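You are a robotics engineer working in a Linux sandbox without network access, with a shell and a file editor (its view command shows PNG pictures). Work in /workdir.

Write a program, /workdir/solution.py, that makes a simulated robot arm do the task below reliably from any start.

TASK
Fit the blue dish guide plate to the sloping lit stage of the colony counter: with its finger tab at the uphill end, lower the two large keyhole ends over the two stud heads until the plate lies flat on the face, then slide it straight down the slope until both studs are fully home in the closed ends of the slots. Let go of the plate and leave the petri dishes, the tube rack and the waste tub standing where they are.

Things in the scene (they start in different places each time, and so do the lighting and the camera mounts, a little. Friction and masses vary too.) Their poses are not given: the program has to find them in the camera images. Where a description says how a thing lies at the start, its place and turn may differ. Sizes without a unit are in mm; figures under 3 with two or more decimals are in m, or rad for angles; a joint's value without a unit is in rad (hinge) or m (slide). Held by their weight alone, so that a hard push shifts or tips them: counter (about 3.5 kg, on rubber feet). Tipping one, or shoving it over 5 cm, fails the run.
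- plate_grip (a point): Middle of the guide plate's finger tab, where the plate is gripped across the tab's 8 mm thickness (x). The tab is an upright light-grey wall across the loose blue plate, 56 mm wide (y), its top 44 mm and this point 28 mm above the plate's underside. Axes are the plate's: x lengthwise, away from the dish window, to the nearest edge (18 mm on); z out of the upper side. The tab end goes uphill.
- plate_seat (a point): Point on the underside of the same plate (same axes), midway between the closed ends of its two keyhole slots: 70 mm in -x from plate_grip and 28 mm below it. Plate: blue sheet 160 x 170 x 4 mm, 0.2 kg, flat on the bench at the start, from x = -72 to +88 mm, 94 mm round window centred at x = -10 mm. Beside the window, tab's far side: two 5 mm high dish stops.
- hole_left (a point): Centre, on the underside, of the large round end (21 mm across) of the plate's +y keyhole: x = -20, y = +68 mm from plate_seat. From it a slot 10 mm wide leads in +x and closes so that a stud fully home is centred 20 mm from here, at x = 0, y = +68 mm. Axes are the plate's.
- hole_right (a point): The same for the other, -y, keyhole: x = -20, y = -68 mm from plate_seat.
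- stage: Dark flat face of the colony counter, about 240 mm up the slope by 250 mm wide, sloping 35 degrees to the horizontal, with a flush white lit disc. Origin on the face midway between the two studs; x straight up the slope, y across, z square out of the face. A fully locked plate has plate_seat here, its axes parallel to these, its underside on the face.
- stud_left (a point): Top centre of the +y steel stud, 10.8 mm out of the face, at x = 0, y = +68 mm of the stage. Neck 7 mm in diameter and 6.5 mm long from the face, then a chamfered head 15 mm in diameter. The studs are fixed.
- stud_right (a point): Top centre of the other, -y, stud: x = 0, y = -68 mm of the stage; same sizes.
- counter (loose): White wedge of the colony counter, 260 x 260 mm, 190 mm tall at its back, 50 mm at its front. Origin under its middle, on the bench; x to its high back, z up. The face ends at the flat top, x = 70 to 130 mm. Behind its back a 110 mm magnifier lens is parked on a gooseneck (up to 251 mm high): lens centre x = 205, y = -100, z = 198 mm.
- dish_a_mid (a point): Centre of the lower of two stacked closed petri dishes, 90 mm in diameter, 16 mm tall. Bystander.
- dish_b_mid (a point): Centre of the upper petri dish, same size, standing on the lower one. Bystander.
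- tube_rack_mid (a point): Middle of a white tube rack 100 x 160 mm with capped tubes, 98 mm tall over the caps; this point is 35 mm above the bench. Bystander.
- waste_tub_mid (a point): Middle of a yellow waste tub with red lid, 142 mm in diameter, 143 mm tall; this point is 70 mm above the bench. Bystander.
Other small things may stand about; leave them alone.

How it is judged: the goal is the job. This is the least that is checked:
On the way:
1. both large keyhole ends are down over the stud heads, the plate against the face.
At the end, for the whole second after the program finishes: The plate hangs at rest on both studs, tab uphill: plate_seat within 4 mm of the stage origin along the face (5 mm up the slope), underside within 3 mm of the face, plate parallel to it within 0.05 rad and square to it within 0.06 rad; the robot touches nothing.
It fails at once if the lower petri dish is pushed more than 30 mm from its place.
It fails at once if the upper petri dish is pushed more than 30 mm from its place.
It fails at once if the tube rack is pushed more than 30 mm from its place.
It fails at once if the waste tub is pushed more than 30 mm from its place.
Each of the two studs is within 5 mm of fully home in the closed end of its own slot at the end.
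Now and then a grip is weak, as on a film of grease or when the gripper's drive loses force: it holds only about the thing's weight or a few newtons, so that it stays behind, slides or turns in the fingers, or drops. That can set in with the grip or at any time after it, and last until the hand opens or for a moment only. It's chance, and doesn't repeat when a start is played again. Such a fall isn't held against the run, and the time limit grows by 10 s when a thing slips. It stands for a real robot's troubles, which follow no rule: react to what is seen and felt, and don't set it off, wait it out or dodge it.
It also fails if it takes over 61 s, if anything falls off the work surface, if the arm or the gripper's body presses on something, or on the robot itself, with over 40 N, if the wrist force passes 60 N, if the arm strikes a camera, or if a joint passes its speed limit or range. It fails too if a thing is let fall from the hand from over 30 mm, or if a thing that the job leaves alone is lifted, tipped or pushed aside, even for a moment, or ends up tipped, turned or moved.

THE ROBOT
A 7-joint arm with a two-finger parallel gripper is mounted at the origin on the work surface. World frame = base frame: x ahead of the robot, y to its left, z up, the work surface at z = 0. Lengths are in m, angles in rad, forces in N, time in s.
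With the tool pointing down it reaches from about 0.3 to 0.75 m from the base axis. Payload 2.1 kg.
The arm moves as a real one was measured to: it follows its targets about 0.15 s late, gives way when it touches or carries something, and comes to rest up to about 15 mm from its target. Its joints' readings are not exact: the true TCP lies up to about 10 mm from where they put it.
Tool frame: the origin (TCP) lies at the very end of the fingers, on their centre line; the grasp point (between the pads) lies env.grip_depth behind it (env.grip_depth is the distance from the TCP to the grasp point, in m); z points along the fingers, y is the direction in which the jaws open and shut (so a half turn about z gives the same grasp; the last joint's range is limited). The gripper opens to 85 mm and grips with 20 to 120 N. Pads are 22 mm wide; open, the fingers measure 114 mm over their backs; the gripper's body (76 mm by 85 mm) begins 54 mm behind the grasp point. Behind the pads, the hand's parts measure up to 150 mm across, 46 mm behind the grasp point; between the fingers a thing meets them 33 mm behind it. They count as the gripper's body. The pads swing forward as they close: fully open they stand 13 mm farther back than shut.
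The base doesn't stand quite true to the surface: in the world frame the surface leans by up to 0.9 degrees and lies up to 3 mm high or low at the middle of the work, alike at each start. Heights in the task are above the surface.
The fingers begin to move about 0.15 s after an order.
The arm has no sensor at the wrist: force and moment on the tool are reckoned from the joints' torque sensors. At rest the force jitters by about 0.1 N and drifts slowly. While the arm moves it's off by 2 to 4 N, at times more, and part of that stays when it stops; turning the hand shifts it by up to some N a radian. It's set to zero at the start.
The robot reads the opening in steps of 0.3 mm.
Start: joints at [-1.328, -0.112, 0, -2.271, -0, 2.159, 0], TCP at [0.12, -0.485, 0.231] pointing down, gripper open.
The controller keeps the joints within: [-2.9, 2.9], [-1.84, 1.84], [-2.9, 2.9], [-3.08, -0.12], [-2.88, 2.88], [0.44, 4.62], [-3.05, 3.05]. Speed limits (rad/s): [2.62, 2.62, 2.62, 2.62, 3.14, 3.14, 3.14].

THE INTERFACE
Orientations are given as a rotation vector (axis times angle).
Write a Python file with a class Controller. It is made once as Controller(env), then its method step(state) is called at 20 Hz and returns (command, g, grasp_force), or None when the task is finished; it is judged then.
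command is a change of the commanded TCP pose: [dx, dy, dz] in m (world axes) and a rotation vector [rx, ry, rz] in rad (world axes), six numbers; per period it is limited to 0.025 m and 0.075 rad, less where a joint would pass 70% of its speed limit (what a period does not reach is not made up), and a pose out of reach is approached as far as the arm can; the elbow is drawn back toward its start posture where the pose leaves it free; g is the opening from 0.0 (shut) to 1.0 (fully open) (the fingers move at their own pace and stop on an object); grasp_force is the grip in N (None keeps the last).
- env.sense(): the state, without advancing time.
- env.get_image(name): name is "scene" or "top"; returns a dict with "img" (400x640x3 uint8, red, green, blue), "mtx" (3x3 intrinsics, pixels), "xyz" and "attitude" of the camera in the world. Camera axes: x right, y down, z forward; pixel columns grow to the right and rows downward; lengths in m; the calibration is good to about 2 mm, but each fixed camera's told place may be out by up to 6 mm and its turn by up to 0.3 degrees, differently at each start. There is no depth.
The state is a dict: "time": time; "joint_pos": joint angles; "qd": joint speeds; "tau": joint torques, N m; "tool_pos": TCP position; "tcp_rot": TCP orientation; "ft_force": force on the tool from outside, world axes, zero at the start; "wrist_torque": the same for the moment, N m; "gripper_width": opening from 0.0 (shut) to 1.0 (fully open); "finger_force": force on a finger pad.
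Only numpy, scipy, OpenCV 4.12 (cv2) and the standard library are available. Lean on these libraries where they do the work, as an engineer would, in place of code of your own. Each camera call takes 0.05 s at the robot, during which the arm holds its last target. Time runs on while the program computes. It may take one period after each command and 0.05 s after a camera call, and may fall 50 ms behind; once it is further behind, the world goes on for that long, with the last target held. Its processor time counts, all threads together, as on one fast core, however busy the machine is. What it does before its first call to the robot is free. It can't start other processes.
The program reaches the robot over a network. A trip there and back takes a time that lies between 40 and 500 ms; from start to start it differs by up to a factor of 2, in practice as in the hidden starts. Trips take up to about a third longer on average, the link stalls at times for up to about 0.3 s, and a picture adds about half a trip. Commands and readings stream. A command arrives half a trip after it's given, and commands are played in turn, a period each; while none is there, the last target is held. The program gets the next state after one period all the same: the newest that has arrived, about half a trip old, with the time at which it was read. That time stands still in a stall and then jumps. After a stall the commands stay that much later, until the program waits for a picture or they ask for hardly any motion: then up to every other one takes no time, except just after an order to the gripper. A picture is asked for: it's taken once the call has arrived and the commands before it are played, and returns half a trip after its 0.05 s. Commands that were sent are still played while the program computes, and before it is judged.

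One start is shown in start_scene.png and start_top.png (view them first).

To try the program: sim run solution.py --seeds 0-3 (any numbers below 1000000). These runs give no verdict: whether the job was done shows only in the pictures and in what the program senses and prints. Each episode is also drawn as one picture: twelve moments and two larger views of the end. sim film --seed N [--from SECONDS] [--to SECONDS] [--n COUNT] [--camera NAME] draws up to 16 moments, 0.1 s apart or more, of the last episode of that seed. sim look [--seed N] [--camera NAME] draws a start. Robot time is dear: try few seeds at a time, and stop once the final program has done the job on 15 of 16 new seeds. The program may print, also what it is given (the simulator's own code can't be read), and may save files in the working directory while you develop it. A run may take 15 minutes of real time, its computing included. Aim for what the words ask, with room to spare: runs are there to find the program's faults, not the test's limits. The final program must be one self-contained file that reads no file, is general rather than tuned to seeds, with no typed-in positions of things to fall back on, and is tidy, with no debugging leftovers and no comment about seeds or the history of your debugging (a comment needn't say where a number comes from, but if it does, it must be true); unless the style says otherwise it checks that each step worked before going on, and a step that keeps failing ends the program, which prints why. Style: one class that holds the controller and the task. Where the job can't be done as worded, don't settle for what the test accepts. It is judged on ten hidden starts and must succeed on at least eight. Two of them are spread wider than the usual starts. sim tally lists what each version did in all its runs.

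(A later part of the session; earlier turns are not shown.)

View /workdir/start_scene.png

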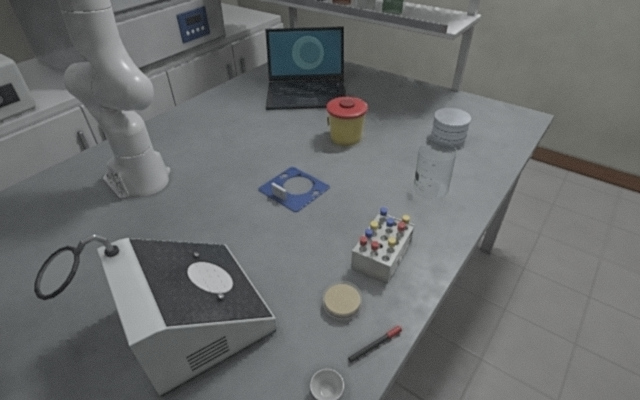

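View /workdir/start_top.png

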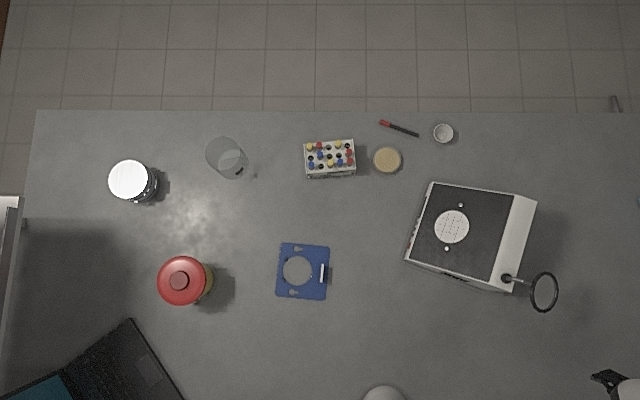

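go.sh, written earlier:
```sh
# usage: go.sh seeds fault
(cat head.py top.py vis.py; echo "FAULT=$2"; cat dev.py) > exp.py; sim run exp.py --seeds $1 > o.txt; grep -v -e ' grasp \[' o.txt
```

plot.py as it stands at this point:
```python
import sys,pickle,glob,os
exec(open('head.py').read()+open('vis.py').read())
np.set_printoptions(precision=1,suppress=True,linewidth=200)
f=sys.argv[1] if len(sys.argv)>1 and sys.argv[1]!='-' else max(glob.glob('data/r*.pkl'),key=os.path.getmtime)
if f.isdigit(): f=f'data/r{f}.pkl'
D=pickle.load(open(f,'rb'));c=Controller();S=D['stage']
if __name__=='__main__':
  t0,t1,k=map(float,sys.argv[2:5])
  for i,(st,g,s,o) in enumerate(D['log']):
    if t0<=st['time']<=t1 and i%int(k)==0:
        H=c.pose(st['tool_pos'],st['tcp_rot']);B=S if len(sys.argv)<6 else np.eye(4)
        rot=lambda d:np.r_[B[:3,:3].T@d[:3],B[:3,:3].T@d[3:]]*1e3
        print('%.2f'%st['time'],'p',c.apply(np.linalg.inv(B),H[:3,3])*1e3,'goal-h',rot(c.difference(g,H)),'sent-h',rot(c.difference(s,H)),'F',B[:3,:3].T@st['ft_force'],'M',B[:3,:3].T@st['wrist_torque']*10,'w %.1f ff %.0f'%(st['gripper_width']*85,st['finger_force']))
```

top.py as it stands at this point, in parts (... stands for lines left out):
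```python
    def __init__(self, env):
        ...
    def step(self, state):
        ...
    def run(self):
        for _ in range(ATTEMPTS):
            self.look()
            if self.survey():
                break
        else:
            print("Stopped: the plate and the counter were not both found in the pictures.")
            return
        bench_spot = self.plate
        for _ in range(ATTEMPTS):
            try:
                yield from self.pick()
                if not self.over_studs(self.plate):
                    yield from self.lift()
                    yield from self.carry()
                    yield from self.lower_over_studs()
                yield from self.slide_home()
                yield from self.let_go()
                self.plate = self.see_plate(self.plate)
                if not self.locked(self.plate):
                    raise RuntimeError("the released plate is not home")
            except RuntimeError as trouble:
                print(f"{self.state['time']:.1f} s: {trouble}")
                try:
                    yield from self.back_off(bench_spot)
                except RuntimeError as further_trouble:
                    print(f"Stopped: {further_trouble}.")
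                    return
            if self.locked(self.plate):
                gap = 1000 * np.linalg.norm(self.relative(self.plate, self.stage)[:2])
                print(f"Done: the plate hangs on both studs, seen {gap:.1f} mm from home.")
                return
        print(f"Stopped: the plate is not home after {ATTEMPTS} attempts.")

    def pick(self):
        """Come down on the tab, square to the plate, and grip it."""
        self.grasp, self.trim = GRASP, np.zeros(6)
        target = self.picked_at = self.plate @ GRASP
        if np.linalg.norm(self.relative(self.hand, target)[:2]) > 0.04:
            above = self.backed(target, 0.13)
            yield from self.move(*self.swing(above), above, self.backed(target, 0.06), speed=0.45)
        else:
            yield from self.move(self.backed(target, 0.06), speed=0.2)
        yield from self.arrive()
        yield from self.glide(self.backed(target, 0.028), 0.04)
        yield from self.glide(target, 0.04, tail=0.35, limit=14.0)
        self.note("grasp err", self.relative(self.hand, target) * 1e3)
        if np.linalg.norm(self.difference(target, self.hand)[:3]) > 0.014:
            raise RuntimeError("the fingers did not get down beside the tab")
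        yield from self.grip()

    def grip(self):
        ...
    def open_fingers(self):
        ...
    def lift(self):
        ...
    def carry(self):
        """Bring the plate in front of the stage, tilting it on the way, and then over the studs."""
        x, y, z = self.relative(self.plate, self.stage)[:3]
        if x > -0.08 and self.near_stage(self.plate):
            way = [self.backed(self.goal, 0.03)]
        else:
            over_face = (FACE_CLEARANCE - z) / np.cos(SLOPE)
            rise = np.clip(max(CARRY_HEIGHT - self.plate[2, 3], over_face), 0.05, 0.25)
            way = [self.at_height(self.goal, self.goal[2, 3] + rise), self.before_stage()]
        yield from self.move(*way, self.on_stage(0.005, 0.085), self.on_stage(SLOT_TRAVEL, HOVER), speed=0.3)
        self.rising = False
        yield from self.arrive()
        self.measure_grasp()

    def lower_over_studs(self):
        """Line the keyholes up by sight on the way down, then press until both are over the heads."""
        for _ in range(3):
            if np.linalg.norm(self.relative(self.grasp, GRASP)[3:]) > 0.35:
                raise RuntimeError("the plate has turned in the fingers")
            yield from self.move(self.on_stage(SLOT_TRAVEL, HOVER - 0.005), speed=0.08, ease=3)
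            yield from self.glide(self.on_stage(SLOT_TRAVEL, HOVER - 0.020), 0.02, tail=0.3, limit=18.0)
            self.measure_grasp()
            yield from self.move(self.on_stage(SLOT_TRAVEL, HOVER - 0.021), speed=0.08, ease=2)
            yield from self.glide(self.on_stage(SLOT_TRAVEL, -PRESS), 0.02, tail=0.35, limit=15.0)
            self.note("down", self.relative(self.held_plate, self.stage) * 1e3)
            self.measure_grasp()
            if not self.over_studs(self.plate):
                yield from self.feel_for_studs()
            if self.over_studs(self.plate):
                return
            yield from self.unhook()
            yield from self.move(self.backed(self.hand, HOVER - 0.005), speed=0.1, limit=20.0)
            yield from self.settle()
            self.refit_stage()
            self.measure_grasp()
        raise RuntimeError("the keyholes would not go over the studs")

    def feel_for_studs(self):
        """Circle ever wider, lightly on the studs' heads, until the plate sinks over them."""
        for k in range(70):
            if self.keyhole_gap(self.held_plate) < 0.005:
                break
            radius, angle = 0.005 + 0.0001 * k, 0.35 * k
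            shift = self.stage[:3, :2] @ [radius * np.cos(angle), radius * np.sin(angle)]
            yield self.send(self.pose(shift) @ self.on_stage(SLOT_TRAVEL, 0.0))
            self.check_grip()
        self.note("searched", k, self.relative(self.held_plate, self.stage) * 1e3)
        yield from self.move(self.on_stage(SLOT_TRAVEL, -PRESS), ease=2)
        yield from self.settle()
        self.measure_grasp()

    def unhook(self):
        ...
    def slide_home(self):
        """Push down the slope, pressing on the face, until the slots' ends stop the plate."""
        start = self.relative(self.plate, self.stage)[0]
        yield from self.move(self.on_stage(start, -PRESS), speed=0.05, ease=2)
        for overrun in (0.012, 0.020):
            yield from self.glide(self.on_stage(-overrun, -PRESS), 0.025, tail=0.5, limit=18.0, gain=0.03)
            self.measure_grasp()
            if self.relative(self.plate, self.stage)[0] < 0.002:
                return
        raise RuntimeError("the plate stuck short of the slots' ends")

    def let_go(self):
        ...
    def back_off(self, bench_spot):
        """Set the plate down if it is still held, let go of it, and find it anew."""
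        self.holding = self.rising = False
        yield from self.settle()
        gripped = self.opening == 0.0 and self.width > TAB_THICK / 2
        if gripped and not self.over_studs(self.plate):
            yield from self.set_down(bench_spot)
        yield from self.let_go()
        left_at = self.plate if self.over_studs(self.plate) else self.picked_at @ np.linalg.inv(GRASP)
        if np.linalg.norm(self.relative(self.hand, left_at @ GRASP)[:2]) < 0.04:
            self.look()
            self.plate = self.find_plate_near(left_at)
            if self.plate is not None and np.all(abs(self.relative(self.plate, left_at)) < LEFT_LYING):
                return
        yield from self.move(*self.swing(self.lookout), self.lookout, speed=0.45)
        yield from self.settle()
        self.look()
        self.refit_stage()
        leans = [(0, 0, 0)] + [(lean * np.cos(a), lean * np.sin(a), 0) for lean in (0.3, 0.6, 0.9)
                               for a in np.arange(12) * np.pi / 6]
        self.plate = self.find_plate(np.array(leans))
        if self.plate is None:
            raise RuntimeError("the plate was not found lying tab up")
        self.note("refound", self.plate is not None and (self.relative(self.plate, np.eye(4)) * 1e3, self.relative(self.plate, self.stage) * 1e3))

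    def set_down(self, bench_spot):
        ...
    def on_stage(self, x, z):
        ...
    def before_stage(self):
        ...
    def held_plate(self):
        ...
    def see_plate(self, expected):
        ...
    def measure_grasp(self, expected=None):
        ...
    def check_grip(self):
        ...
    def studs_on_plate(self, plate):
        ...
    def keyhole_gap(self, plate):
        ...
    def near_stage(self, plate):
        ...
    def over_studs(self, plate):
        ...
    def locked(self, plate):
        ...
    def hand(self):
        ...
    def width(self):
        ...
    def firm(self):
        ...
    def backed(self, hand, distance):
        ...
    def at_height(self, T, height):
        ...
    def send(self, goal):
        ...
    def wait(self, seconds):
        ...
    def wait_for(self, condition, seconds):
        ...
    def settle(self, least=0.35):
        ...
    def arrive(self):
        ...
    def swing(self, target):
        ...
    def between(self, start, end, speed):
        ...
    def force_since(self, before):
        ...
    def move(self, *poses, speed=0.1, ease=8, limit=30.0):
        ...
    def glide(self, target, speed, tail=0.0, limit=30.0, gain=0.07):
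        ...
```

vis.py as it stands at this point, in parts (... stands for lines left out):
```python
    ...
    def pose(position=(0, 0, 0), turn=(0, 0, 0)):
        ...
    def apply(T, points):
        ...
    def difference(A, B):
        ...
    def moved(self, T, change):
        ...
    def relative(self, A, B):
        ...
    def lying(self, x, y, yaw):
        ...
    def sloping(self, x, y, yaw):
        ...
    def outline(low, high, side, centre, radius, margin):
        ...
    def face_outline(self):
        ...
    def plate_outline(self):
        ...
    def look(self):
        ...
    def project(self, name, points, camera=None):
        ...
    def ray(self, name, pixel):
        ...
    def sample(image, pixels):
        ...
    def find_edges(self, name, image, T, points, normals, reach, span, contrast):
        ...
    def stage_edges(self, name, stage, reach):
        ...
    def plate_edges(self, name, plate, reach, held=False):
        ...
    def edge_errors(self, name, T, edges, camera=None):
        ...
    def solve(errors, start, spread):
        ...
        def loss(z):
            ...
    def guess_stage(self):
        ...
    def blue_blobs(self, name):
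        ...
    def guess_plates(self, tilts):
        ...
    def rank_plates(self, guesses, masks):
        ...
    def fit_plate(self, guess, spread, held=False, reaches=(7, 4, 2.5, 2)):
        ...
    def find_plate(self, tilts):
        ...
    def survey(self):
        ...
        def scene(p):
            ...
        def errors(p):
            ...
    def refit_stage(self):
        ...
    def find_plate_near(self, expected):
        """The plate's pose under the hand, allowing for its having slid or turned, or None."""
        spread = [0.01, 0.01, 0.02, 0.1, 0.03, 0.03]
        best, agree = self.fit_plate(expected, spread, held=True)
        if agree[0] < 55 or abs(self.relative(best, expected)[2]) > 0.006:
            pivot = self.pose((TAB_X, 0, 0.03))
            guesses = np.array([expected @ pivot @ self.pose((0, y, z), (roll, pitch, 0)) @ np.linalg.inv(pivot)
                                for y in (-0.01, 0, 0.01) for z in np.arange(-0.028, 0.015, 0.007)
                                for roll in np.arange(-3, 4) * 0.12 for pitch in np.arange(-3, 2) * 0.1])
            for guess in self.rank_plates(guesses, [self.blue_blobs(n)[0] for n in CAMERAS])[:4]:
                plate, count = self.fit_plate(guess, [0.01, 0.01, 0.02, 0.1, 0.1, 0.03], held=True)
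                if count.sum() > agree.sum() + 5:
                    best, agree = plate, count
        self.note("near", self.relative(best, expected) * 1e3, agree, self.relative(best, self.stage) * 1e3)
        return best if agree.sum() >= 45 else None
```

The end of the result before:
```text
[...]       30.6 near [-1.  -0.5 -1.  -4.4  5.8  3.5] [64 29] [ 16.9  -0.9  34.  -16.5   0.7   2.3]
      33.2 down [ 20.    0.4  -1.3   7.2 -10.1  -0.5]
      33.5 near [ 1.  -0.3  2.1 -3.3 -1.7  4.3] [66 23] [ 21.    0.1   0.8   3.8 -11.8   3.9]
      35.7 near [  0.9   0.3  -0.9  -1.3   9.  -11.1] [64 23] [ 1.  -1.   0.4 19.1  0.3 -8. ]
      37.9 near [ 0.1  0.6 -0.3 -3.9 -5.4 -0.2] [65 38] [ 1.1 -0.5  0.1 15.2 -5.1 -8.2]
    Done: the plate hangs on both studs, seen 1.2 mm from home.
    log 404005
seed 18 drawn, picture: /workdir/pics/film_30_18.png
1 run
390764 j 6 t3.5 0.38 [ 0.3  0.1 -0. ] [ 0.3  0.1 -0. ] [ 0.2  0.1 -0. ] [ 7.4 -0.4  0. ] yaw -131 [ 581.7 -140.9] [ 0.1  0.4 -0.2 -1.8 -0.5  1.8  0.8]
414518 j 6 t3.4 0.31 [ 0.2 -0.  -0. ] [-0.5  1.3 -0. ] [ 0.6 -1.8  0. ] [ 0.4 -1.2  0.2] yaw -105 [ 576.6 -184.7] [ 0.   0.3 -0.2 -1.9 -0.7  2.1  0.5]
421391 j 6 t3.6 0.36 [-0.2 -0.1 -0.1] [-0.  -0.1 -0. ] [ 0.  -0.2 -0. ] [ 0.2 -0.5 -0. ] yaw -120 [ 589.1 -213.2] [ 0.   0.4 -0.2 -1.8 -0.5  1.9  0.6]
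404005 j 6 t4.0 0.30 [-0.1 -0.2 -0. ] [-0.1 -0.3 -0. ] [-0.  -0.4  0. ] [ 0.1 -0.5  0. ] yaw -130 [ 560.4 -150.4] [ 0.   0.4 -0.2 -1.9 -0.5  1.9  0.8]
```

```bash
cd /workdir; cat > rf.py <<'E'
exec(open('plot.py').read().split('f=sys')[0])
for f in sorted(glob.glob('data/r*.pkl'),key=os.path.getmtime):
  D=pickle.load(open(f,'rb'));out=[]
  if f[6:12] in('400910','383357','394775','384406','414518'):continue
  for outer in(0,1):
   for k in(-6,-2):
    c=Controller();c.mtx={};c.camera=D['camera'];c.grey={};c.blue={};c.stage=D['stage']
    sh={n:r for n,r,_,_ in D['shots'][k:][:2]};c.env=type('E',(),{'get_image':lambda s,n:sh[n]})();c.look()
    change=np.array([.003,.003,0]);place=lambda p:c.moved(c.stage,np.r_[p[:2],0,0,0,p[2]])
    for reach in(6,3,2):
        P,N=(a[:88 if outer else None] for a in c.face_outline())
        edges={n:c.find_edges(n,-c.grey[n],place(change),P,N,reach,1.5,8.) for n in CAMERAS}
        change=c.solve(lambda p:np.concatenate([c.edge_errors(n,place(p),edges[n]) for n in CAMERAS]),change,np.array([.01,.01,.05]))
    out.append(change*1e3)
  print(f[6:12],*out)
E
python3 rf.py; python3 plot.py 414518 16.4 20.2 3 | cut -c1-80
```

```text
393330 [ 0.4 -0.2  0.9] [ 0.5 -0.3 -0.5] [ 0.6 -0.3  0.9] [ 0.3 -0.2 -0.4]
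415319 [ 0.1  0.  -0.1] [ 0.1 -0.  -0.8] [ 0.2  0.1 -0.4] [ 0.1  0.1 -1.1]
420491 [ 0.2 -0.  -0.3] [ 0.5 -0.1 -0.4] [ 0.4 -0.  -0.3] [ 0.3 -0.  -0.3]
380189 [ 0.2 -0.2  2.5] [ 0.3 -0.1  0.1] [ 0.4 -0.2  2.4] [ 0.1 -0.   0.1]
402960 [ 0.2 -0.1  0.8] [ 0.4 -0.1  0.1] [ 0.3 -0.1  0.8] [0.2 0.  0.2]
390295 [ 0.7 -0.2  2.2] [ 0.8 -0.3  0.1] [ 0.9 -0.2  2.2] [ 0.6 -0.1  0.2]
407803 [-0.  -0.1  1.4] [ 0.  -0.2  1. ] [ 0.1 -0.1  1.4] [-0.1 -0.1  0.7]
420141 [ 0.3 -0.1  0.1] [ 0.5 -0.2 -0.5] [ 0.4 -0.1  0. ] [ 0.3 -0.1 -0.3]
393713 [ 0.2 -0.1  0.6] [ 0.2 -0.2  0.1] [ 0.3 -0.1  0.5] [ 0.2 -0.1 -0. ]
417630 [ 0.1 -0.3  0.9] [ 0.4 -0.2 -0.1] [ 0.2 -0.3  0.7] [ 0.2 -0.1  0.1]
390764 [ 0.2 -0.3  0.8] [ 0.4 -0.1 -0.7] [ 0.4 -0.3  0.9] [ 0.2 -0.  -0.5]
421391 [ 0.7 -0.4  1.8] [ 0.5 -0.3 -0.3] [ 0.6 -0.3  1.4] [ 0.3 -0.2 -0.2]
404005 [ 0.4 -0.1  0.6] [ 0.6 -0.1  0.6] [ 0.6 -0.1  0.7] [ 0.4 -0.   0.6]
16.59 p [95.4  7.6 26.4] goal-h [  6.2  -0.1  -8.1  -4.4 -19.6  -0.1] sent-h [  
16.74 p [95.5  7.8 26.7] goal-h [  2.2   3.3  -8.3  -5.1 -19.   -0.6] sent-h [  
16.88 p [95.3  8.1 27.1] goal-h [ -2.9   1.3  -8.7  -6.6 -17.5  -2.2] sent-h [ -
17.03 p [94.3  8.5 27.7] goal-h [ -3.1  -4.8  -9.3  -8.7 -15.6  -2.2] sent-h [ -
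17.19 p [90.6  8.6 27.8] goal-h [  5.2  -9.1  -9.4 -10.1 -14.2   0.5] sent-h [  
17.34 p [89.5  8.1 27.6] goal-h [ 12.4  -6.6  -9.3 -10.6 -12.1   2.5] sent-h [ 1
17.49 p [90.6  7.4 27.6] goal-h [ 12.7   0.8  -9.2  -9.9 -12.6   4.4] sent-h [ 1
17.64 p [94.6  7.3 27.3] goal-h [  3.3   5.5  -8.9  -9.5 -13.7  11.3] sent-h [  
17.79 p [96.1  7.9 27.6] goal-h [ -5.1   2.5  -9.2 -10.3 -14.   14. ] sent-h [ -
17.94 p [94.6  8.4 27.7] goal-h [ -5.   -5.5  -9.3 -10.9 -14.1  11.8] sent-h [ -
18.09 p [89.1  8.4 27.7] goal-h [  6.6 -10.6  -9.3 -10.8 -15.2   4.7] sent-h [  
18.23 p [87.8  7.8 27.5] goal-h [ 15.7  -7.2  -9.1 -10.7 -14.    4.4] sent-h [ 1
18.39 p [89.7  6.3 27.4] goal-h [ 15.2   2.7  -9.1  -9.7 -14.5   7.2] sent-h [ 1
18.54 p [95.7  6.1 27.2] goal-h [  2.4   8.6  -8.8  -9.2 -15.6  17.3] sent-h [  
18.68 p [97.8  7.4 27.6] goal-h [ -8.4   4.   -9.2 -10.8 -15.8  21.5] sent-h [ -
18.84 p [94.8  9.6 27.6] goal-h [ -6.9  -7.5  -9.2 -12.3 -15.2  17.6] sent-h [ -
18.98 p [87.5  9.7 27.7] goal-h [  8.1 -13.8  -9.3 -12.6 -14.8   6.4] sent-h [  
19.14 p [85.   7.9 27.5] goal-h [ 20.   -8.4  -9.1 -11.5 -13.9   5.2] sent-h [ 2
19.29 p [89.4  5.  27.5] goal-h [ 17.1   4.8  -9.1  -9.5 -14.2  10.5] sent-h [ 1
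19.44 p [98.2  4.9 27.2] goal-h [ -0.1  11.6  -8.8  -9.2 -15.   24.8] sent-h [  
19.59 p [100.5   7.4  27.7] goal-h [-12.5   5.   -9.3 -11.8 -14.7  29.7] sent-h 
19.74 p [94.9 11.3 27.7] goal-h [ -8.5 -10.1  -9.3 -14.7 -13.7  22.4] sent-h [ -
19.89 p [84.6 11.4 28. ] goal-h [ 10.9 -17.3  -9.6 -15.1 -12.6   5.6] sent-h [ 1
20.04 p [82.8  8.3 27.6] goal-h [ 19.5 -10.8 -10.5 -12.4 -13.1   5.4] sent-h [ 2
20.19 p [89.7  3.7 27.5] goal-h [  7.1   2.1 -17.1  -9.4 -13.2  13.1] sent-h [
```

```bash
cd /workdir; python3 - <<'E'
s=open('top.py').read()
def rep(a,b):
    global s
    assert s.count(a)==1,(a,s.count(a));s=s.replace(a,b)
rep('''range(70)''','range(60)')
rep('''            radius, angle = 0.005 + 0.0001 * k, 0.35 * k
            shift = self.stage[:3, :2] @ [radius * np.cos(angle), radius * np.sin(angle)]
''','''            radius, angle = 0.005 + 0.00006 * k, 0.22 * k
            shift = self.stage[:3, :2] @ [radius * np.cos(angle), 1.6 * radius * np.sin(angle)]
''')
rep('''(0.012, 0.020)''','(0.012, 0.018)')
rep('''            if self.relative(self.plate, self.stage)[0] < 0.002:
''','''            self.refit_stage()
            if self.relative(self.plate, self.stage)[0] < 0.002:
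''')
rep('''            self.look()
            self.plate = self.find_plate_near(left_at)
''','''            self.look()
            self.refit_stage()
            self.plate = self.find_plate_near(left_at)
''')
rep('''            if not self.over_studs(self.plate):
                yield from self.feel''','''            if not self.over_studs(self.plate):
                yield from self.feel''')
rep('''        yield from self.arrive()
        self.measure_grasp()
''','''        yield from self.arrive()
        self.measure_grasp()
''')
open('top.py','w').write(s)
E
cat head.py top.py vis.py | grep -v 'self.note(' | sed -e :a -e '/^\n*$/{$d;N;ba' -e '}' > solution.py; cat solution.py; sh go.sh 16 "('shift',-.005,-.003)"
```

```text
"""Fit the dish guide plate onto the two studs of the colony counter."""
import cv2
import numpy as np
from scipy.ndimage import map_coordinates
from scipy.optimize import least_squares
from scipy.spatial.transform import Rotation

CAMERAS = ("scene", "top")
PERIOD = 0.05
UP = np.array([0.0, 0.0, 1.0])

# Stage, in its own frame. The extents of the dark face and the disc were measured in pictures.
SLOPE = np.radians(35.0)
STAGE_HEIGHT = 0.112
FACE_LOW, FACE_HIGH, FACE_SIDE = -0.1035, 0.1303, 0.125
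FACE_Z = -0.002         # where the dark face's outline appears to lie
DISC_X, DISC_RADIUS = -0.010, 0.050
STUD_Y, STUD_HEIGHT = 0.068, 0.0108

# Plate, in the frame of plate_seat.
PLATE_LOW, PLATE_HIGH, PLATE_SIDE, PLATE_THICK = -0.072, 0.088, 0.085, 0.004
WINDOW_X, WINDOW_RADIUS = -0.010, 0.047
TAB_X, TAB_THICK, TAB_SIDE, TAB_TOP = 0.070, 0.008, 0.028, 0.044
SLOT_TRAVEL = 0.020
BLUE_MIDDLE = 0.014     # x of the middle of the sheet's area

# The hand's pose on the tab, in the plate's frame: pointing down, the jaws along the plate's x.
GRASP = np.array([[0, 1, 0, TAB_X], [1, 0, 0, 0], [0, 0, -1, 0.018], [0, 0, 0, 1.0]])
JAW_SPAN, JAWS_OPEN, GRIP_FORCE = 0.085, 0.55, 80.0
TRAVEL_HEIGHT = 0.33    # the fingertips clear the magnifier
CARRY_HEIGHT = 0.15     # the plate clears the tube rack
FACE_CLEARANCE = 0.12   # a level plate's corners clear the face
HOVER = 0.055           # above the face, where the plate is first lined up
PRESS = 0.008           # aimed this far into the face, the soft arm presses with a few newtons
NOSE_DOWN = 0.012       # the plate's low edge lands first, so that pressing the tab flattens it
LEFT_LYING = (0.02, 0.02, 0.006, 0.07, 0.07, 0.15)    # how far a plate just put down may be out
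ATTEMPTS = 5


class Controller:
    """Finds plate and stage in the pictures, and runs the task as a generator of commands.

    Poses are 4x4 matrices. Poses that come from the pictures are in the cameras' world, which
    differs by some millimetres from the world of the joint readings.
    """

    def __init__(self, env):
        self.env = env
        self.state = env.sense()
        self.mtx, self.camera, self.grey, self.blue = {}, {}, {}, {}
        self.stage = self.plate = None      # as last seen
        self.grasp = GRASP                  # the hand's pose in the held plate's frame
        self.goal = self.sent = self.hand   # where the hand should be, and what was commanded
        self.trim = np.zeros(6)             # added to the goal, against the joints' friction
        self.rising = False                 # friction, and so the trim, is reversed on the way up
        self.opening = JAWS_OPEN
        self.holding = False
        self.picked_at = None               # the hand's pose at the last grip
        self.lookout = self.at_height(self.hand, TRAVEL_HEIGHT)
        self.task = self.run()

    def step(self, state):
        self.state = state
        return next(self.task, None)

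    # ------------------------------------------------------------------ the task

    def run(self):
        for _ in range(ATTEMPTS):
            self.look()
            if self.survey():
                break
        else:
            print("Stopped: the plate and the counter were not both found in the pictures.")
            return
        bench_spot = self.plate
        for _ in range(ATTEMPTS):
            try:
                yield from self.pick()
                if not self.over_studs(self.plate):
                    yield from self.lift()
                    yield from self.carry()
                    yield from self.lower_over_studs()
                yield from self.slide_home()
                yield from self.let_go()
                self.plate = self.see_plate(self.plate)
                if not self.locked(self.plate):
                    raise RuntimeError("the released plate is not home")
            except RuntimeError as trouble:
                print(f"{self.state['time']:.1f} s: {trouble}")
                try:
                    yield from self.back_off(bench_spot)
                except RuntimeError as further_trouble:
                    print(f"Stopped: {further_trouble}.")
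                    return
            if self.locked(self.plate):
                gap = 1000 * np.linalg.norm(self.relative(self.plate, self.stage)[:2])
                print(f"Done: the plate hangs on both studs, seen {gap:.1f} mm from home.")
                return
        print(f"Stopped: the plate is not home after {ATTEMPTS} attempts.")

    def pick(self):
        """Come down on the tab, square to the plate, and grip it."""
        self.grasp, self.trim = GRASP, np.zeros(6)
        target = self.picked_at = self.plate @ GRASP
        if np.linalg.norm(self.relative(self.hand, target)[:2]) > 0.04:
            above = self.backed(target, 0.13)
            yield from self.move(*self.swing(above), above, self.backed(target, 0.06), speed=0.45)
        else:
            yield from self.move(self.backed(target, 0.06), speed=0.2)
        yield from self.arrive()
        yield from self.glide(self.backed(target, 0.028), 0.04)
        yield from self.glide(target, 0.04, tail=0.35, limit=14.0)
        if np.linalg.norm(self.difference(target, self.hand)[:3]) > 0.014:
            raise RuntimeError("the fingers did not get down beside the tab")
        yield from self.grip()

    def grip(self):
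        """Close on the tab and see how it sits; a grip that is felt to be weak is taken anew."""
        for _ in range(3):
            self.opening = 0.0
            yield from self.wait_for(lambda: self.firm, 1.2)
            yield from self.wait(0.15)
            if abs(self.width - TAB_THICK) > 0.004:
                raise RuntimeError("the fingers did not close on the tab")
            if self.firm:
                self.holding = True
                self.measure_grasp(self.plate)
                if self.firm:
                    return
            print(f"{self.state['time']:.1f} s: the grip is weak")
            yield from self.open_fingers()
        raise RuntimeError("the fingers did not get a firm grip on the tab")

    def open_fingers(self):
        self.opening, self.holding = JAWS_OPEN, False
        yield from self.wait_for(lambda: self.width > 0.8 * JAWS_OPEN * JAW_SPAN, 2.0)
        if self.width < 2 * TAB_THICK:
            raise RuntimeError("the fingers did not open")

    def lift(self):
        """Raise the plate a little, and see that it has come along with the hand."""
        yield from self.unhook()
        self.rising = True
        yield from self.move(self.backed(self.goal, 0.028), speed=0.08, limit=20.0)
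        yield from self.settle()
        slip = self.measure_grasp()
        if np.linalg.norm(slip[:3]) > 0.008 or np.linalg.norm(slip[3:]) > 0.12:
            raise RuntimeError("the plate slipped as it was lifted")
        if not self.firm:
            raise RuntimeError("the grip went weak as the plate was lifted")

    def carry(self):
        """Bring the plate in front of the stage, tilting it on the way, and then over the studs."""
        x, y, z = self.relative(self.plate, self.stage)[:3]
        if x > -0.08 and self.near_stage(self.plate):
            way = [self.backed(self.goal, 0.03)]
        else:
            over_face = (FACE_CLEARANCE - z) / np.cos(SLOPE)
            rise = np.clip(max(CARRY_HEIGHT - self.plate[2, 3], over_face), 0.05, 0.25)
            way = [self.at_height(self.goal, self.goal[2, 3] + rise), self.before_stage()]
        yield from self.move(*way, self.on_stage(0.005, 0.085), self.on_stage(SLOT_TRAVEL, HOVER), speed=0.3)
        self.rising = False
        yield from self.arrive()
        self.measure_grasp()

    def lower_over_studs(self):
        """Line the keyholes up by sight on the way down, then press until both are over the heads."""
        for _ in range(3):
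            if np.linalg.norm(self.relative(self.grasp, GRASP)[3:]) > 0.35:
                raise RuntimeError("the plate has turned in the fingers")
            yield from self.move(self.on_stage(SLOT_TRAVEL, HOVER - 0.005), speed=0.08, ease=3)
            yield from self.glide(self.on_stage(SLOT_TRAVEL, HOVER - 0.020), 0.02, tail=0.3, limit=18.0)
            self.measure_grasp()
            yield from self.move(self.on_stage(SLOT_TRAVEL, HOVER - 0.021), speed=0.08, ease=2)
            yield from self.glide(self.on_stage(SLOT_TRAVEL, -PRESS), 0.02, tail=0.35, limit=15.0)
            self.measure_grasp()
            if not self.over_studs(self.plate):
                yield from self.feel_for_studs()
            if self.over_studs(self.plate):
                return
            yield from self.unhook()
            yield from self.move(self.backed(self.hand, HOVER - 0.005), speed=0.1, limit=20.0)
            yield from self.settle()
            self.refit_stage()
            self.measure_grasp()
        raise RuntimeError("the keyholes would not go over the studs")

    def feel_for_studs(self):
        """Circle ever wider, lightly on the studs' heads, until the plate sinks over them."""
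        for k in range(60):
            if self.keyhole_gap(self.held_plate) < 0.005:
                break
            radius, angle = 0.005 + 0.00006 * k, 0.22 * k
            shift = self.stage[:3, :2] @ [radius * np.cos(angle), 1.6 * radius * np.sin(angle)]
            yield self.send(self.pose(shift) @ self.on_stage(SLOT_TRAVEL, 0.0))
            self.check_grip()
        yield from self.move(self.on_stage(SLOT_TRAVEL, -PRESS), ease=2)
        yield from self.settle()
        self.measure_grasp()

    def unhook(self):
        """If the plate has slid under a stud's head, shift it so that it can be lifted."""
        for x, y, z in self.studs_on_plate(self.plate):
            to_hole = np.array([x + SLOT_TRAVEL, y - np.copysign(STUD_Y, y), 0])
            to_window = np.array([x - WINDOW_X, y, 0])
            if abs(z) < 0.006 and abs(to_hole[1]) < 0.008 and -0.008 < to_hole[0] < 0.026:
                shift = to_hole
            elif abs(z) < 0.006 and 0.03 < np.linalg.norm(to_window) < WINDOW_RADIUS + 0.002:
                shift = 0.3 * to_window
            else:
                continue
            yield from self.glide(self.plate @ self.pose(shift) @ self.grasp, 0.025, tail=0.3, limit=15.0)
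            return

    def slide_home(self):
        """Push down the slope, pressing on the face, until the slots' ends stop the plate."""
        start = self.relative(self.plate, self.stage)[0]
        yield from self.move(self.on_stage(start, -PRESS), speed=0.05, ease=2)
        for overrun in (0.012, 0.018):
            yield from self.glide(self.on_stage(-overrun, -PRESS), 0.025, tail=0.5, limit=18.0, gain=0.03)
            self.measure_grasp()
            self.refit_stage()
            if self.relative(self.plate, self.stage)[0] < 0.002:
                return
        raise RuntimeError("the plate stuck short of the slots' ends")

    def let_go(self):
        """Take the load off the arm, open the fingers and draw them back."""
        if self.opening == 0.0:
            yield from self.move(self.moved(self.goal, 0.7 * self.difference(self.hand, self.goal)), ease=4)
            yield from self.open_fingers()
        yield from self.move(self.backed(self.hand, 0.09), speed=0.2)
        yield from self.settle()

    def back_off(self, bench_spot):
        """Set the plate down if it is still held, let go of it, and find it anew."""
        self.holding = self.rising = False
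        yield from self.settle()
        gripped = self.opening == 0.0 and self.width > TAB_THICK / 2
        if gripped and not self.over_studs(self.plate):
            yield from self.set_down(bench_spot)
        yield from self.let_go()
        left_at = self.plate if self.over_studs(self.plate) else self.picked_at @ np.linalg.inv(GRASP)
        if np.linalg.norm(self.relative(self.hand, left_at @ GRASP)[:2]) < 0.04:
            self.look()
            self.refit_stage()
            self.plate = self.find_plate_near(left_at)
            if self.plate is not None and np.all(abs(self.relative(self.plate, left_at)) < LEFT_LYING):
                return
        yield from self.move(*self.swing(self.lookout), self.lookout, speed=0.45)
        yield from self.settle()
        self.look()
        self.refit_stage()
        leans = [(0, 0, 0)] + [(lean * np.cos(a), lean * np.sin(a), 0) for lean in (0.3, 0.6, 0.9)
                               for a in np.arange(12) * np.pi / 6]
        self.plate = self.find_plate(np.array(leans))
        if self.plate is None:
            raise RuntimeError("the plate was not found lying tab up")

    def set_down(self, bench_spot):
        """Put the plate back where it was just picked up, or else where it lay at the start."""
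        target = self.picked_at
        if np.linalg.norm(self.difference(target, self.goal)[:3]) > 0.05:
            target = self.picked_at = bench_spot @ GRASP
            way = [self.before_stage()] if self.near_stage(self.held_plate) else []
            yield from self.move(self.backed(self.hand, 0.04), limit=20.0)
            yield from self.move(*way, self.backed(target, CARRY_HEIGHT), self.backed(target, 0.06), speed=0.3)
            yield from self.settle()
        yield from self.glide(self.backed(target, -0.004), 0.04, tail=0.3, limit=10.0)

    # ------------------------------------------------------------------ the plate and the stage

    def on_stage(self, x, z):
        """The hand's pose that holds plate_seat at x up the slope and z above the face."""
        return self.stage @ self.pose((x, 0, z), (0, -NOSE_DOWN, 0)) @ self.grasp

    def before_stage(self):
        """A hand pose on the way in, with the plate still nearly level to keep within reach."""
        return self.stage @ self.pose((-0.06, 0, FACE_CLEARANCE), (0, 0.7 * SLOPE, 0)) @ self.grasp

    @property
    def held_plate(self):
        return self.hand @ np.linalg.inv(self.grasp)

    def see_plate(self, expected):
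        self.look()
        self.state = self.env.sense()
        plate = self.find_plate_near(self.held_plate if expected is None else expected)
        if plate is None:
            raise RuntimeError("the plate is not where it should be")
        return plate

    def measure_grasp(self, expected=None):
        """See how the plate sits in the hand, and return how it has moved there."""
        self.plate = self.see_plate(expected)
        self.check_grip()
        slip = self.relative(self.plate, self.held_plate)
        # A small turn is mostly the pictures' noise, and is believed by half.
        belief = 0.5 if np.linalg.norm(slip[3:]) < 0.03 else 1.0
        self.grasp = np.linalg.inv(self.pose(slip[:3], belief * slip[3:])) @ self.grasp
        return slip

    def check_grip(self):
        if self.holding and self.width < TAB_THICK / 3:
            raise RuntimeError("the plate has left the fingers")

    def studs_on_plate(self, plate):
        """The feet of the two studs, in the plate's frame."""
< truncated lines 310-524 >
...   Returns the model points that have such an edge, its pixels and its normals in the image.
        """
        pixels = self.project(name, self.apply(T, points))
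        along = self.project(name, self.apply(T, points + 1e-3 * np.cross(UP, normals))) - pixels
        outward = self.project(name, self.apply(T, points + 1e-3 * normals)) - pixels
        across = along[:, ::-1] * [-1, 1] / np.linalg.norm(along, axis=1, keepdims=True)
        across *= np.sign(np.sum(across * outward, axis=1, keepdims=True))
        pitch = 0.5
        steps = np.arange(-reach, reach + pitch / 2, pitch)
        line = pixels[:, None] + steps[:, None] * across[:, None]
        half = span / 2 * across[:, None]
        fall = self.sample(image, line - half) - self.sample(image, line + half)
        peak = fall.argmax(axis=1)
        inner = np.clip(peak, 1, len(steps) - 2)
        before, at, after = (fall[np.arange(len(peak)), inner + k] for k in (-1, 0, 1))
        offset = steps[inner] + pitch / 2 * (after - before) / np.maximum(2 * at - before - after, 1e-6)
        found = (peak == inner) & (at > contrast)
        found &= np.all((pixels > 3) & (pixels < np.array(image.shape[::-1]) - 4), axis=1)
        return points[found], (pixels + offset[:, None] * across)[found], across[found]

    def stage_edges(self, name, stage, reach):
        return self.find_edges(name, -self.grey[name], stage, *self.face_outline(), reach, 1.5, 8.0)

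    def plate_edges(self, name, plate, reach, held=False):
        """Edges of the plate's blue outline, less those that the tab or the hand may hide."""
        points, normals = self.plate_outline()
        sight = self.apply(np.linalg.inv(plate), self.camera[name][:3, 3]) - points
        wall_in_view = np.sum(sight * normals, axis=1) > 0
        points[:, 2] = np.where(wall_in_view, 0.4, 1.0) * PLATE_THICK
        # Each screen is a box about the tab's axis: heights from and to, half sizes in x and y.
        screens = [(0.004, TAB_TOP, 0.009, TAB_SIDE + 0.006)]
        if held:
            screens += [(0.010, 0.060, 0.030, 0.022), (0.060, 0.110, 0.065, 0.042), (0.110, 0.330, 0.052, 0.052)]
        clear = np.ones(len(points), bool)
        for bottom, top, half_x, half_y in screens:
            for height in np.linspace(bottom, top, 8):
                crossing = points + sight * ((height - points[:, 2:]) / sight[:, 2:])
                clear &= (abs(crossing[:, 0] - TAB_X) > half_x) | (abs(crossing[:, 1]) > half_y)
        return self.find_edges(name, self.blue[name], plate, points[clear], normals[clear], reach, 2.0, 5.0)

    def edge_errors(self, name, T, edges, camera=None):
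        points, pixels, across = edges
        return np.sum((self.project(name, self.apply(T, points), camera) - pixels) * across, axis=1)

    @staticmethod
    def solve(errors, start, spread):
        """Robust fit of pixel errors, with the parameters drawn towards zero by their spread."""
        def loss(z):
            rho = np.array([np.log1p(z), 1 / (1 + z), np.zeros_like(z)])
            rho[:, :len(start)] = [z[:len(start)], np.ones(len(start)), np.zeros(len(start))]
            return rho
        return least_squares(lambda p: np.r_[p / spread, errors(p) / 0.5], start,
                             loss=loss, x_scale=0.01, max_nfev=6, ftol=1e-3).x

    def guess_stage(self):
        """Place and yaw of the stage: a bright disc on a dark face, then the face's outline."""
        pitch = 0.005
        xs, ys = np.arange(0.1, 0.95, pitch), np.arange(-0.75, 0.75, pitch)
        height = STAGE_HEIGHT + DISC_X * np.sin(SLOPE)
        grid = np.stack(np.meshgrid(xs, ys, [height], indexing="ij"), -1)[:, :, 0]
        plan = np.log(self.sample(self.grey["top"], self.project("top", grid)) + 10)
        radius = np.hypot(*np.mgrid[-16:17, -16:17]) * pitch
        disc = cv2.blur(cv2.erode(cv2.blur(plan, (3, 3)), np.uint8(radius < 0.025)), (3, 3))
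        ring = np.float32((radius > 0.058) & (radius < 0.078))
        response = disc - cv2.filter2D(plan, -1, ring / ring.sum())
        peaks = np.argwhere(response == cv2.dilate(response, np.ones((15, 15), np.uint8)))
        peaks = sorted(peaks, key=lambda ij: -response[tuple(ij)])[:3]

        # Each side of the face scores by the best step from dark to bright near where it should be.
        points, normals = (a[:88].reshape(4, 22, 1, 3)[:, ::3] for a in self.face_outline())
        probes = points + normals * np.arange(-0.018, 0.019, 0.003)[:, None]
        back = DISC_X * np.cos(SLOPE)
        guesses = [(xs[i] - back * np.cos(yaw), ys[j] - back * np.sin(yaw), yaw)
                   for i, j in peaks for yaw in np.radians(np.arange(-180, 180, 3))]
        world = np.array([self.apply(self.sloping(*g), probes.reshape(-1, 3)) for g in guesses])
        score = 0
        for name in CAMERAS:
            grey = np.log(self.sample(self.grey[name], self.project(name, world)) + 10)
            grey = grey.reshape(-1, *probes.shape[:3])
            step = np.clip(grey[..., 2:] - grey[..., :-2], -0.4, 0.4)
            score = score + step.mean(axis=2).max(axis=2).sum(axis=1)
        return np.array(guesses[score.argmax()])

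    def blue_blobs(self, name):
        """Soft mask of what is blue, and the centres of its largest blobs, pale and strong."""
        blue = cv2.GaussianBlur(self.blue[name] - np.median(self.blue[name][::4, ::4]), (0, 0), 1.0)
        found = []
        for level in (18, 9):
            count, _, stats, centres = cv2.connectedComponentsWithStats(np.uint8(blue > level))
            area = stats[:, cv2.CC_STAT_AREA]
            order = sorted((k for k in range(1, count) if 150 < area[k] < 12000), key=lambda k: -area[k])
            found += [centres[k] for k in order[:6] if all(np.hypot(*centres[k] - c) > 3 for c in found)]
        return np.clip((blue - 5) / 18, 0, 1), found

    def guess_plates(self, tilts):
        """Rough plate poses, best first, from blue blobs that both cameras see at one place."""
        masks, centres = zip(*(self.blue_blobs(name) for name in CAMERAS))
        origins = [self.camera[name][:3, 3] for name in CAMERAS]
        places = []
        for a in (self.ray(CAMERAS[0], c) for c in centres[0]):
            for b in (self.ray(CAMERAS[1], c) for c in centres[1]):
                s, t = np.linalg.lstsq(np.c_[a, -b], origins[1] - origins[0], rcond=None)[0]
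                p, q = origins[0] + s * a, origins[1] + t * b
                if np.linalg.norm(p - q) < 0.04 and -0.04 < q[2] < 0.3 and np.hypot(*q[:2]) < 0.9:
                    places.append(q)
        yaws = Rotation.from_rotvec(np.outer(np.radians(np.arange(0, 360, 10)), UP)).as_matrix()
        turns = (Rotation.from_rotvec(tilts).as_matrix()[:, None] @ yaws).reshape(-1, 3, 3)
        guesses = np.tile(np.eye(4), (len(places), len(turns), 1, 1))
        guesses[..., :3, :3] = turns
        guesses[..., :3, 3] = np.reshape(places, (-1, 1, 3)) - turns @ [BLUE_MIDDLE, 0, 0]
        return self.rank_plates(guesses.reshape(-1, 4, 4), masks)

    def rank_plates(self, guesses, masks):
        """The few plate poses that best put the sheet on blue and its surroundings off it."""
        x, y = np.mgrid[-0.09:0.11:0.015, -0.105:0.11:0.015].reshape(2, -1)
        solid = ((x > PLATE_LOW) & (x < PLATE_HIGH) & (abs(y) < PLATE_SIDE)
                 & (np.hypot(x - WINDOW_X, y) > WINDOW_RADIUS))
        weights = np.where(solid, 1 / solid.sum(), -1 / (~solid).sum())
        world = np.c_[x, y, 0 * x, 1 + 0 * x] @ guesses[:, :3].transpose(0, 2, 1)
        score = sum(self.sample(mask, self.project(name, world)) @ weights
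                    for name, mask in zip(CAMERAS, masks))
        return guesses[np.argsort(-score)[:8]]

    def fit_plate(self, guess, spread, held=False, reaches=(7, 4, 2.5, 2)):
        """Refine a plate pose. Also returns how many edge points agree, for each camera."""
        change = np.zeros(6)
        place = lambda p: guess @ self.pose(p[:3], p[3:])
        for reach in reaches:
            edges = {n: self.plate_edges(n, place(change), reach, held) for n in CAMERAS}
            errors = lambda p: np.concatenate([self.edge_errors(n, place(p), edges[n]) for n in CAMERAS])
            change = self.solve(errors, change, np.array(spread))
        plate = place(change)
        return plate, np.array([np.sum(abs(self.edge_errors(n, plate, edges[n])) < 0.8) for n in CAMERAS])

    def find_plate(self, tilts):
        """The loose plate's pose, searched for among the given tilts, or None."""
        best, support = None, 100
        for guess in self.guess_plates(tilts):
            plate, agree = self.fit_plate(guess, [0.03] * 3 + [0.3] * 3)
            if agree.sum() > support:
                best, support = plate, agree.sum()
            if support > 170:
                break
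        return best

    def survey(self):
        """Fit stage, plate, the bench's lean and both cameras' mounting errors together."""
        plate = self.find_plate(np.zeros((1, 3)))
        if plate is None:
            return False
        plate_guess = np.r_[plate[:2, 3], np.arctan2(plate[1, 0], plate[0, 0])]
        stage_guess = self.guess_stage()
        middle = np.r_[(plate_guess[:2] + stage_guess[:2]) / 2, 0]
        spread = np.r_[[0.05, 0.05, 0.3] * 2, 0.002, 0.008, 0.008, [0.003] * 12]

        def scene(p):
            bench = self.pose(middle + p[6] * UP, (p[7], p[8], 0)) @ self.pose(-middle)
            cameras = {n: self.moved(self.camera[n], c) for n, c in zip(CAMERAS, p[9:].reshape(2, 6))}
            return bench @ self.sloping(*stage_guess + p[:3]), bench @ self.lying(*plate_guess + p[3:6]), cameras

        def errors(p):
            *things, cameras = scene(p)
            return np.concatenate([self.edge_errors(n, things[k], e, cameras[n]) for k, n, e in edges])

        fit = np.zeros(len(spread))
        for reach in (7, 5, 3, 2, 2):
            *things, cameras = scene(fit)
            told, self.camera = self.camera, cameras
            edges = [(0, n, self.stage_edges(n, things[0], reach)) for n in CAMERAS]
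            edges += [(1, n, self.plate_edges(n, things[1], reach)) for n in CAMERAS]
            self.camera = told
            fit = self.solve(errors, fit, spread)
        *things, cameras = scene(fit)
        if min(np.sum(abs(self.edge_errors(n, things[k], e, cameras[n])) < 0.8) for k, n, e in edges) < 40:
            return False
        (self.stage, self.plate), self.camera = things, cameras
        return True

    def refit_stage(self):
        """Follow the counter, should it have been nudged along the bench."""
        change = np.zeros(3)
        place = lambda p: self.moved(self.stage, np.r_[p[:2], 0, 0, 0, p[2]])
        for reach in (6, 3, 2):
            edges = {n: self.stage_edges(n, place(change), reach) for n in CAMERAS}
            errors = lambda p: np.concatenate([self.edge_errors(n, place(p), edges[n]) for n in CAMERAS])
            change = self.solve(errors, change, np.array([0.01, 0.01, 0.05]))
        if np.linalg.norm(change * [1, 1, 0.1]) > 0.0015:
            self.stage = place(change)

    def find_plate_near(self, expected):
        """The plate's pose under the hand, allowing for its having slid or turned, or None."""
        spread = [0.01, 0.01, 0.02, 0.1, 0.03, 0.03]
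        best, agree = self.fit_plate(expected, spread, held=True)
        if agree[0] < 55 or abs(self.relative(best, expected)[2]) > 0.006:
            pivot = self.pose((TAB_X, 0, 0.03))
            guesses = np.array([expected @ pivot @ self.pose((0, y, z), (roll, pitch, 0)) @ np.linalg.inv(pivot)
                                for y in (-0.01, 0, 0.01) for z in np.arange(-0.028, 0.015, 0.007)
                                for roll in np.arange(-3, 4) * 0.12 for pitch in np.arange(-3, 2) * 0.1])
            for guess in self.rank_plates(guesses, [self.blue_blobs(n)[0] for n in CAMERAS])[:4]:
                plate, count = self.fit_plate(guess, [0.01, 0.01, 0.02, 0.1, 0.1, 0.03], held=True)
                if count.sum() > agree.sum() + 5:
                    best, agree = plate, count
        return best if agree.sum() >= 45 else None
seed 16: stopped at 61.00 s: out of time (61.0 s, 0.35 s of it while the program computed)
  peaks (forces smoothed over 0.04 s; joint_speed as a share of its limit): {'wrist_N': 20.8, 'joint_speed': 0.32}
  printed:
      7.3 grasp err [-0.5 -0.5  0.5  1.9  2.   6.5]
      8.3 near [ -1.9   0.3  -0.2   5.3 -10.  -10.9] [54 36] [-325.8 -245.8   94.7  228.3  576.3  694.7]
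      9.8 near [-0.3 -0.1 -0.6 -0.5  8.6 -5.7] [57 35] [-311.3 -242.5  111.8  225.3  574.   689.3]
      12.9 near [-1.8 -0.  -0.5  0.4 -2.6  8.4] [63 32] [14.5 -1.  52.7 -5.1 -6.1 26.1]
      14.6 near [-0.7 -0.3  0.  -2.  11.  10.6] [65 26] [ 17.9   0.4  35.8 -10.1   3.8   9.8]
      17.2 down [19.1  1.7  7.7  8.9  1.1 -1.4]
      17.6 near [-0.9  0.3  1.5  0.3 19.6  1.4] [64 19] [18.2  2.   9.3  9.1 21.1  0.1]
      19.6 searched 41 [ 22.6   3.6   3.7   8.4   1.2 -19.8]
      20.6 near [ 0.3  0.7 -0.4 10.6  5.3 -9.8] [64 19] [ 15.6   3.9  -0.6  17.6   4.4 -19. ]
      22.7 near [ 1.2 -0.2  0.2 -5.4  5.5 -6.4] [65 19] [ 5.8  1.9  0.2 15.2 -0.6 -9.8]
      23.8 near [-0.  -0.1  0.4 -6.8  7.3 -3.6] [65 20] [ 2.4  0.3  2.7  9.8 -3.8 -9.1]
    23.8 s: the plate stuck short of the slots' ends
      26.2 near [ 0.4  0.3 -0.8  2.8  7.5  0.5] [65 40] [ 2.8  0.5  1.9 12.6  3.7 -8.5]
      29.4 grasp err [-2.5 -1.5 -0.8 14.4 -6.2  1. ]
      30.4 near [-0.3  1.8  0.7  3.9 11.5 -3.7] [65 19] [  2.5   2.3   2.6  16.5  15.2 -12.2]
      32.1 near [ 0.5  0.6  0.2  1.1  3.6 -7.7] [65 19] [ 2.3  2.1  1.8 16.7  6.5 -7.6]
      33.3 near [-0.2  0.5  0.4  8.2 11.5 -9.3] [64 19] [  2.    2.3   1.7  20.6   6.9 -10.1]
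    33.3 s: the plate stuck short of the slots' ends
      35.7 near [ 0.5 -0.3  0.  -6.4 -2.1  1. ] [65 39] [ 2.5  2.   1.7 14.2  4.8 -9.1]
      38.9 grasp err [-0.7 -0.7 -1.   4.3 -3.3  1.6]
      40.1 near [ 0.1  2.   0.2  5.   1.2 -1.4] [64 19] [  2.6   4.    2.   19.2   6.  -10.5]
      41.8 near [  0.3  -0.1   0.8 -10.    9.1  -2.1] [65 18] [ 2.4  3.6  2.  11.5  4.2 -7.4]
      43.0 near [-0.1  0.1  0.6 -5.8 14.6 -1.1] [65 18] [ 2.3  3.7  2.  11.7  4.6 -7.2]
    43.0 s: the plate stuck short of the slots' ends
      45.5 near [ 0.5 -0.3 -0.1  1.3  0.7 -1.8] [65 40] [ 2.8  3.4  1.9 13.   5.3 -9. ]
      48.9 grasp err [-1.1 -2.  -0.9 10.7 -6.7  0.5]
      49.9 near [-0.4  0.3  0.2  5.1  6.2  0.6] [65 19] [ 2.3  3.7  2.1 18.1 11.5 -8.3]
      51.6 near [ 0.7  0.6  0.8 -3.4  3.4 -4.2] [65 19] [ 2.3  3.5  2.  12.3  4.6 -3.7]
      52.8 near [  0.1   0.7   0.6   3.2  10.2 -10. ] [65 19] [ 2.3  3.8  2.  16.1  5.1 -7.6]
    52.8 s: the plate stuck short of the slots' ends
      55.1 near [ 0.1 -0.4 -0.3 -0.4  0.1 -1.3] [65 40] [ 2.5  3.4  1.7 15.7  5.2 -8.9]
      58.2 grasp err [-0.6 -0.4 -0.8  3.3 -0.4  0.9]
      59.3 near [ 0.2  0.8  0.4  1.4  1.  -0.5] [65 17] [ 2.7  4.2  2.1 17.   6.2 -9.4]
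seed 16 drawn, picture: /workdir/pics/film_31_16.png
1 run
```

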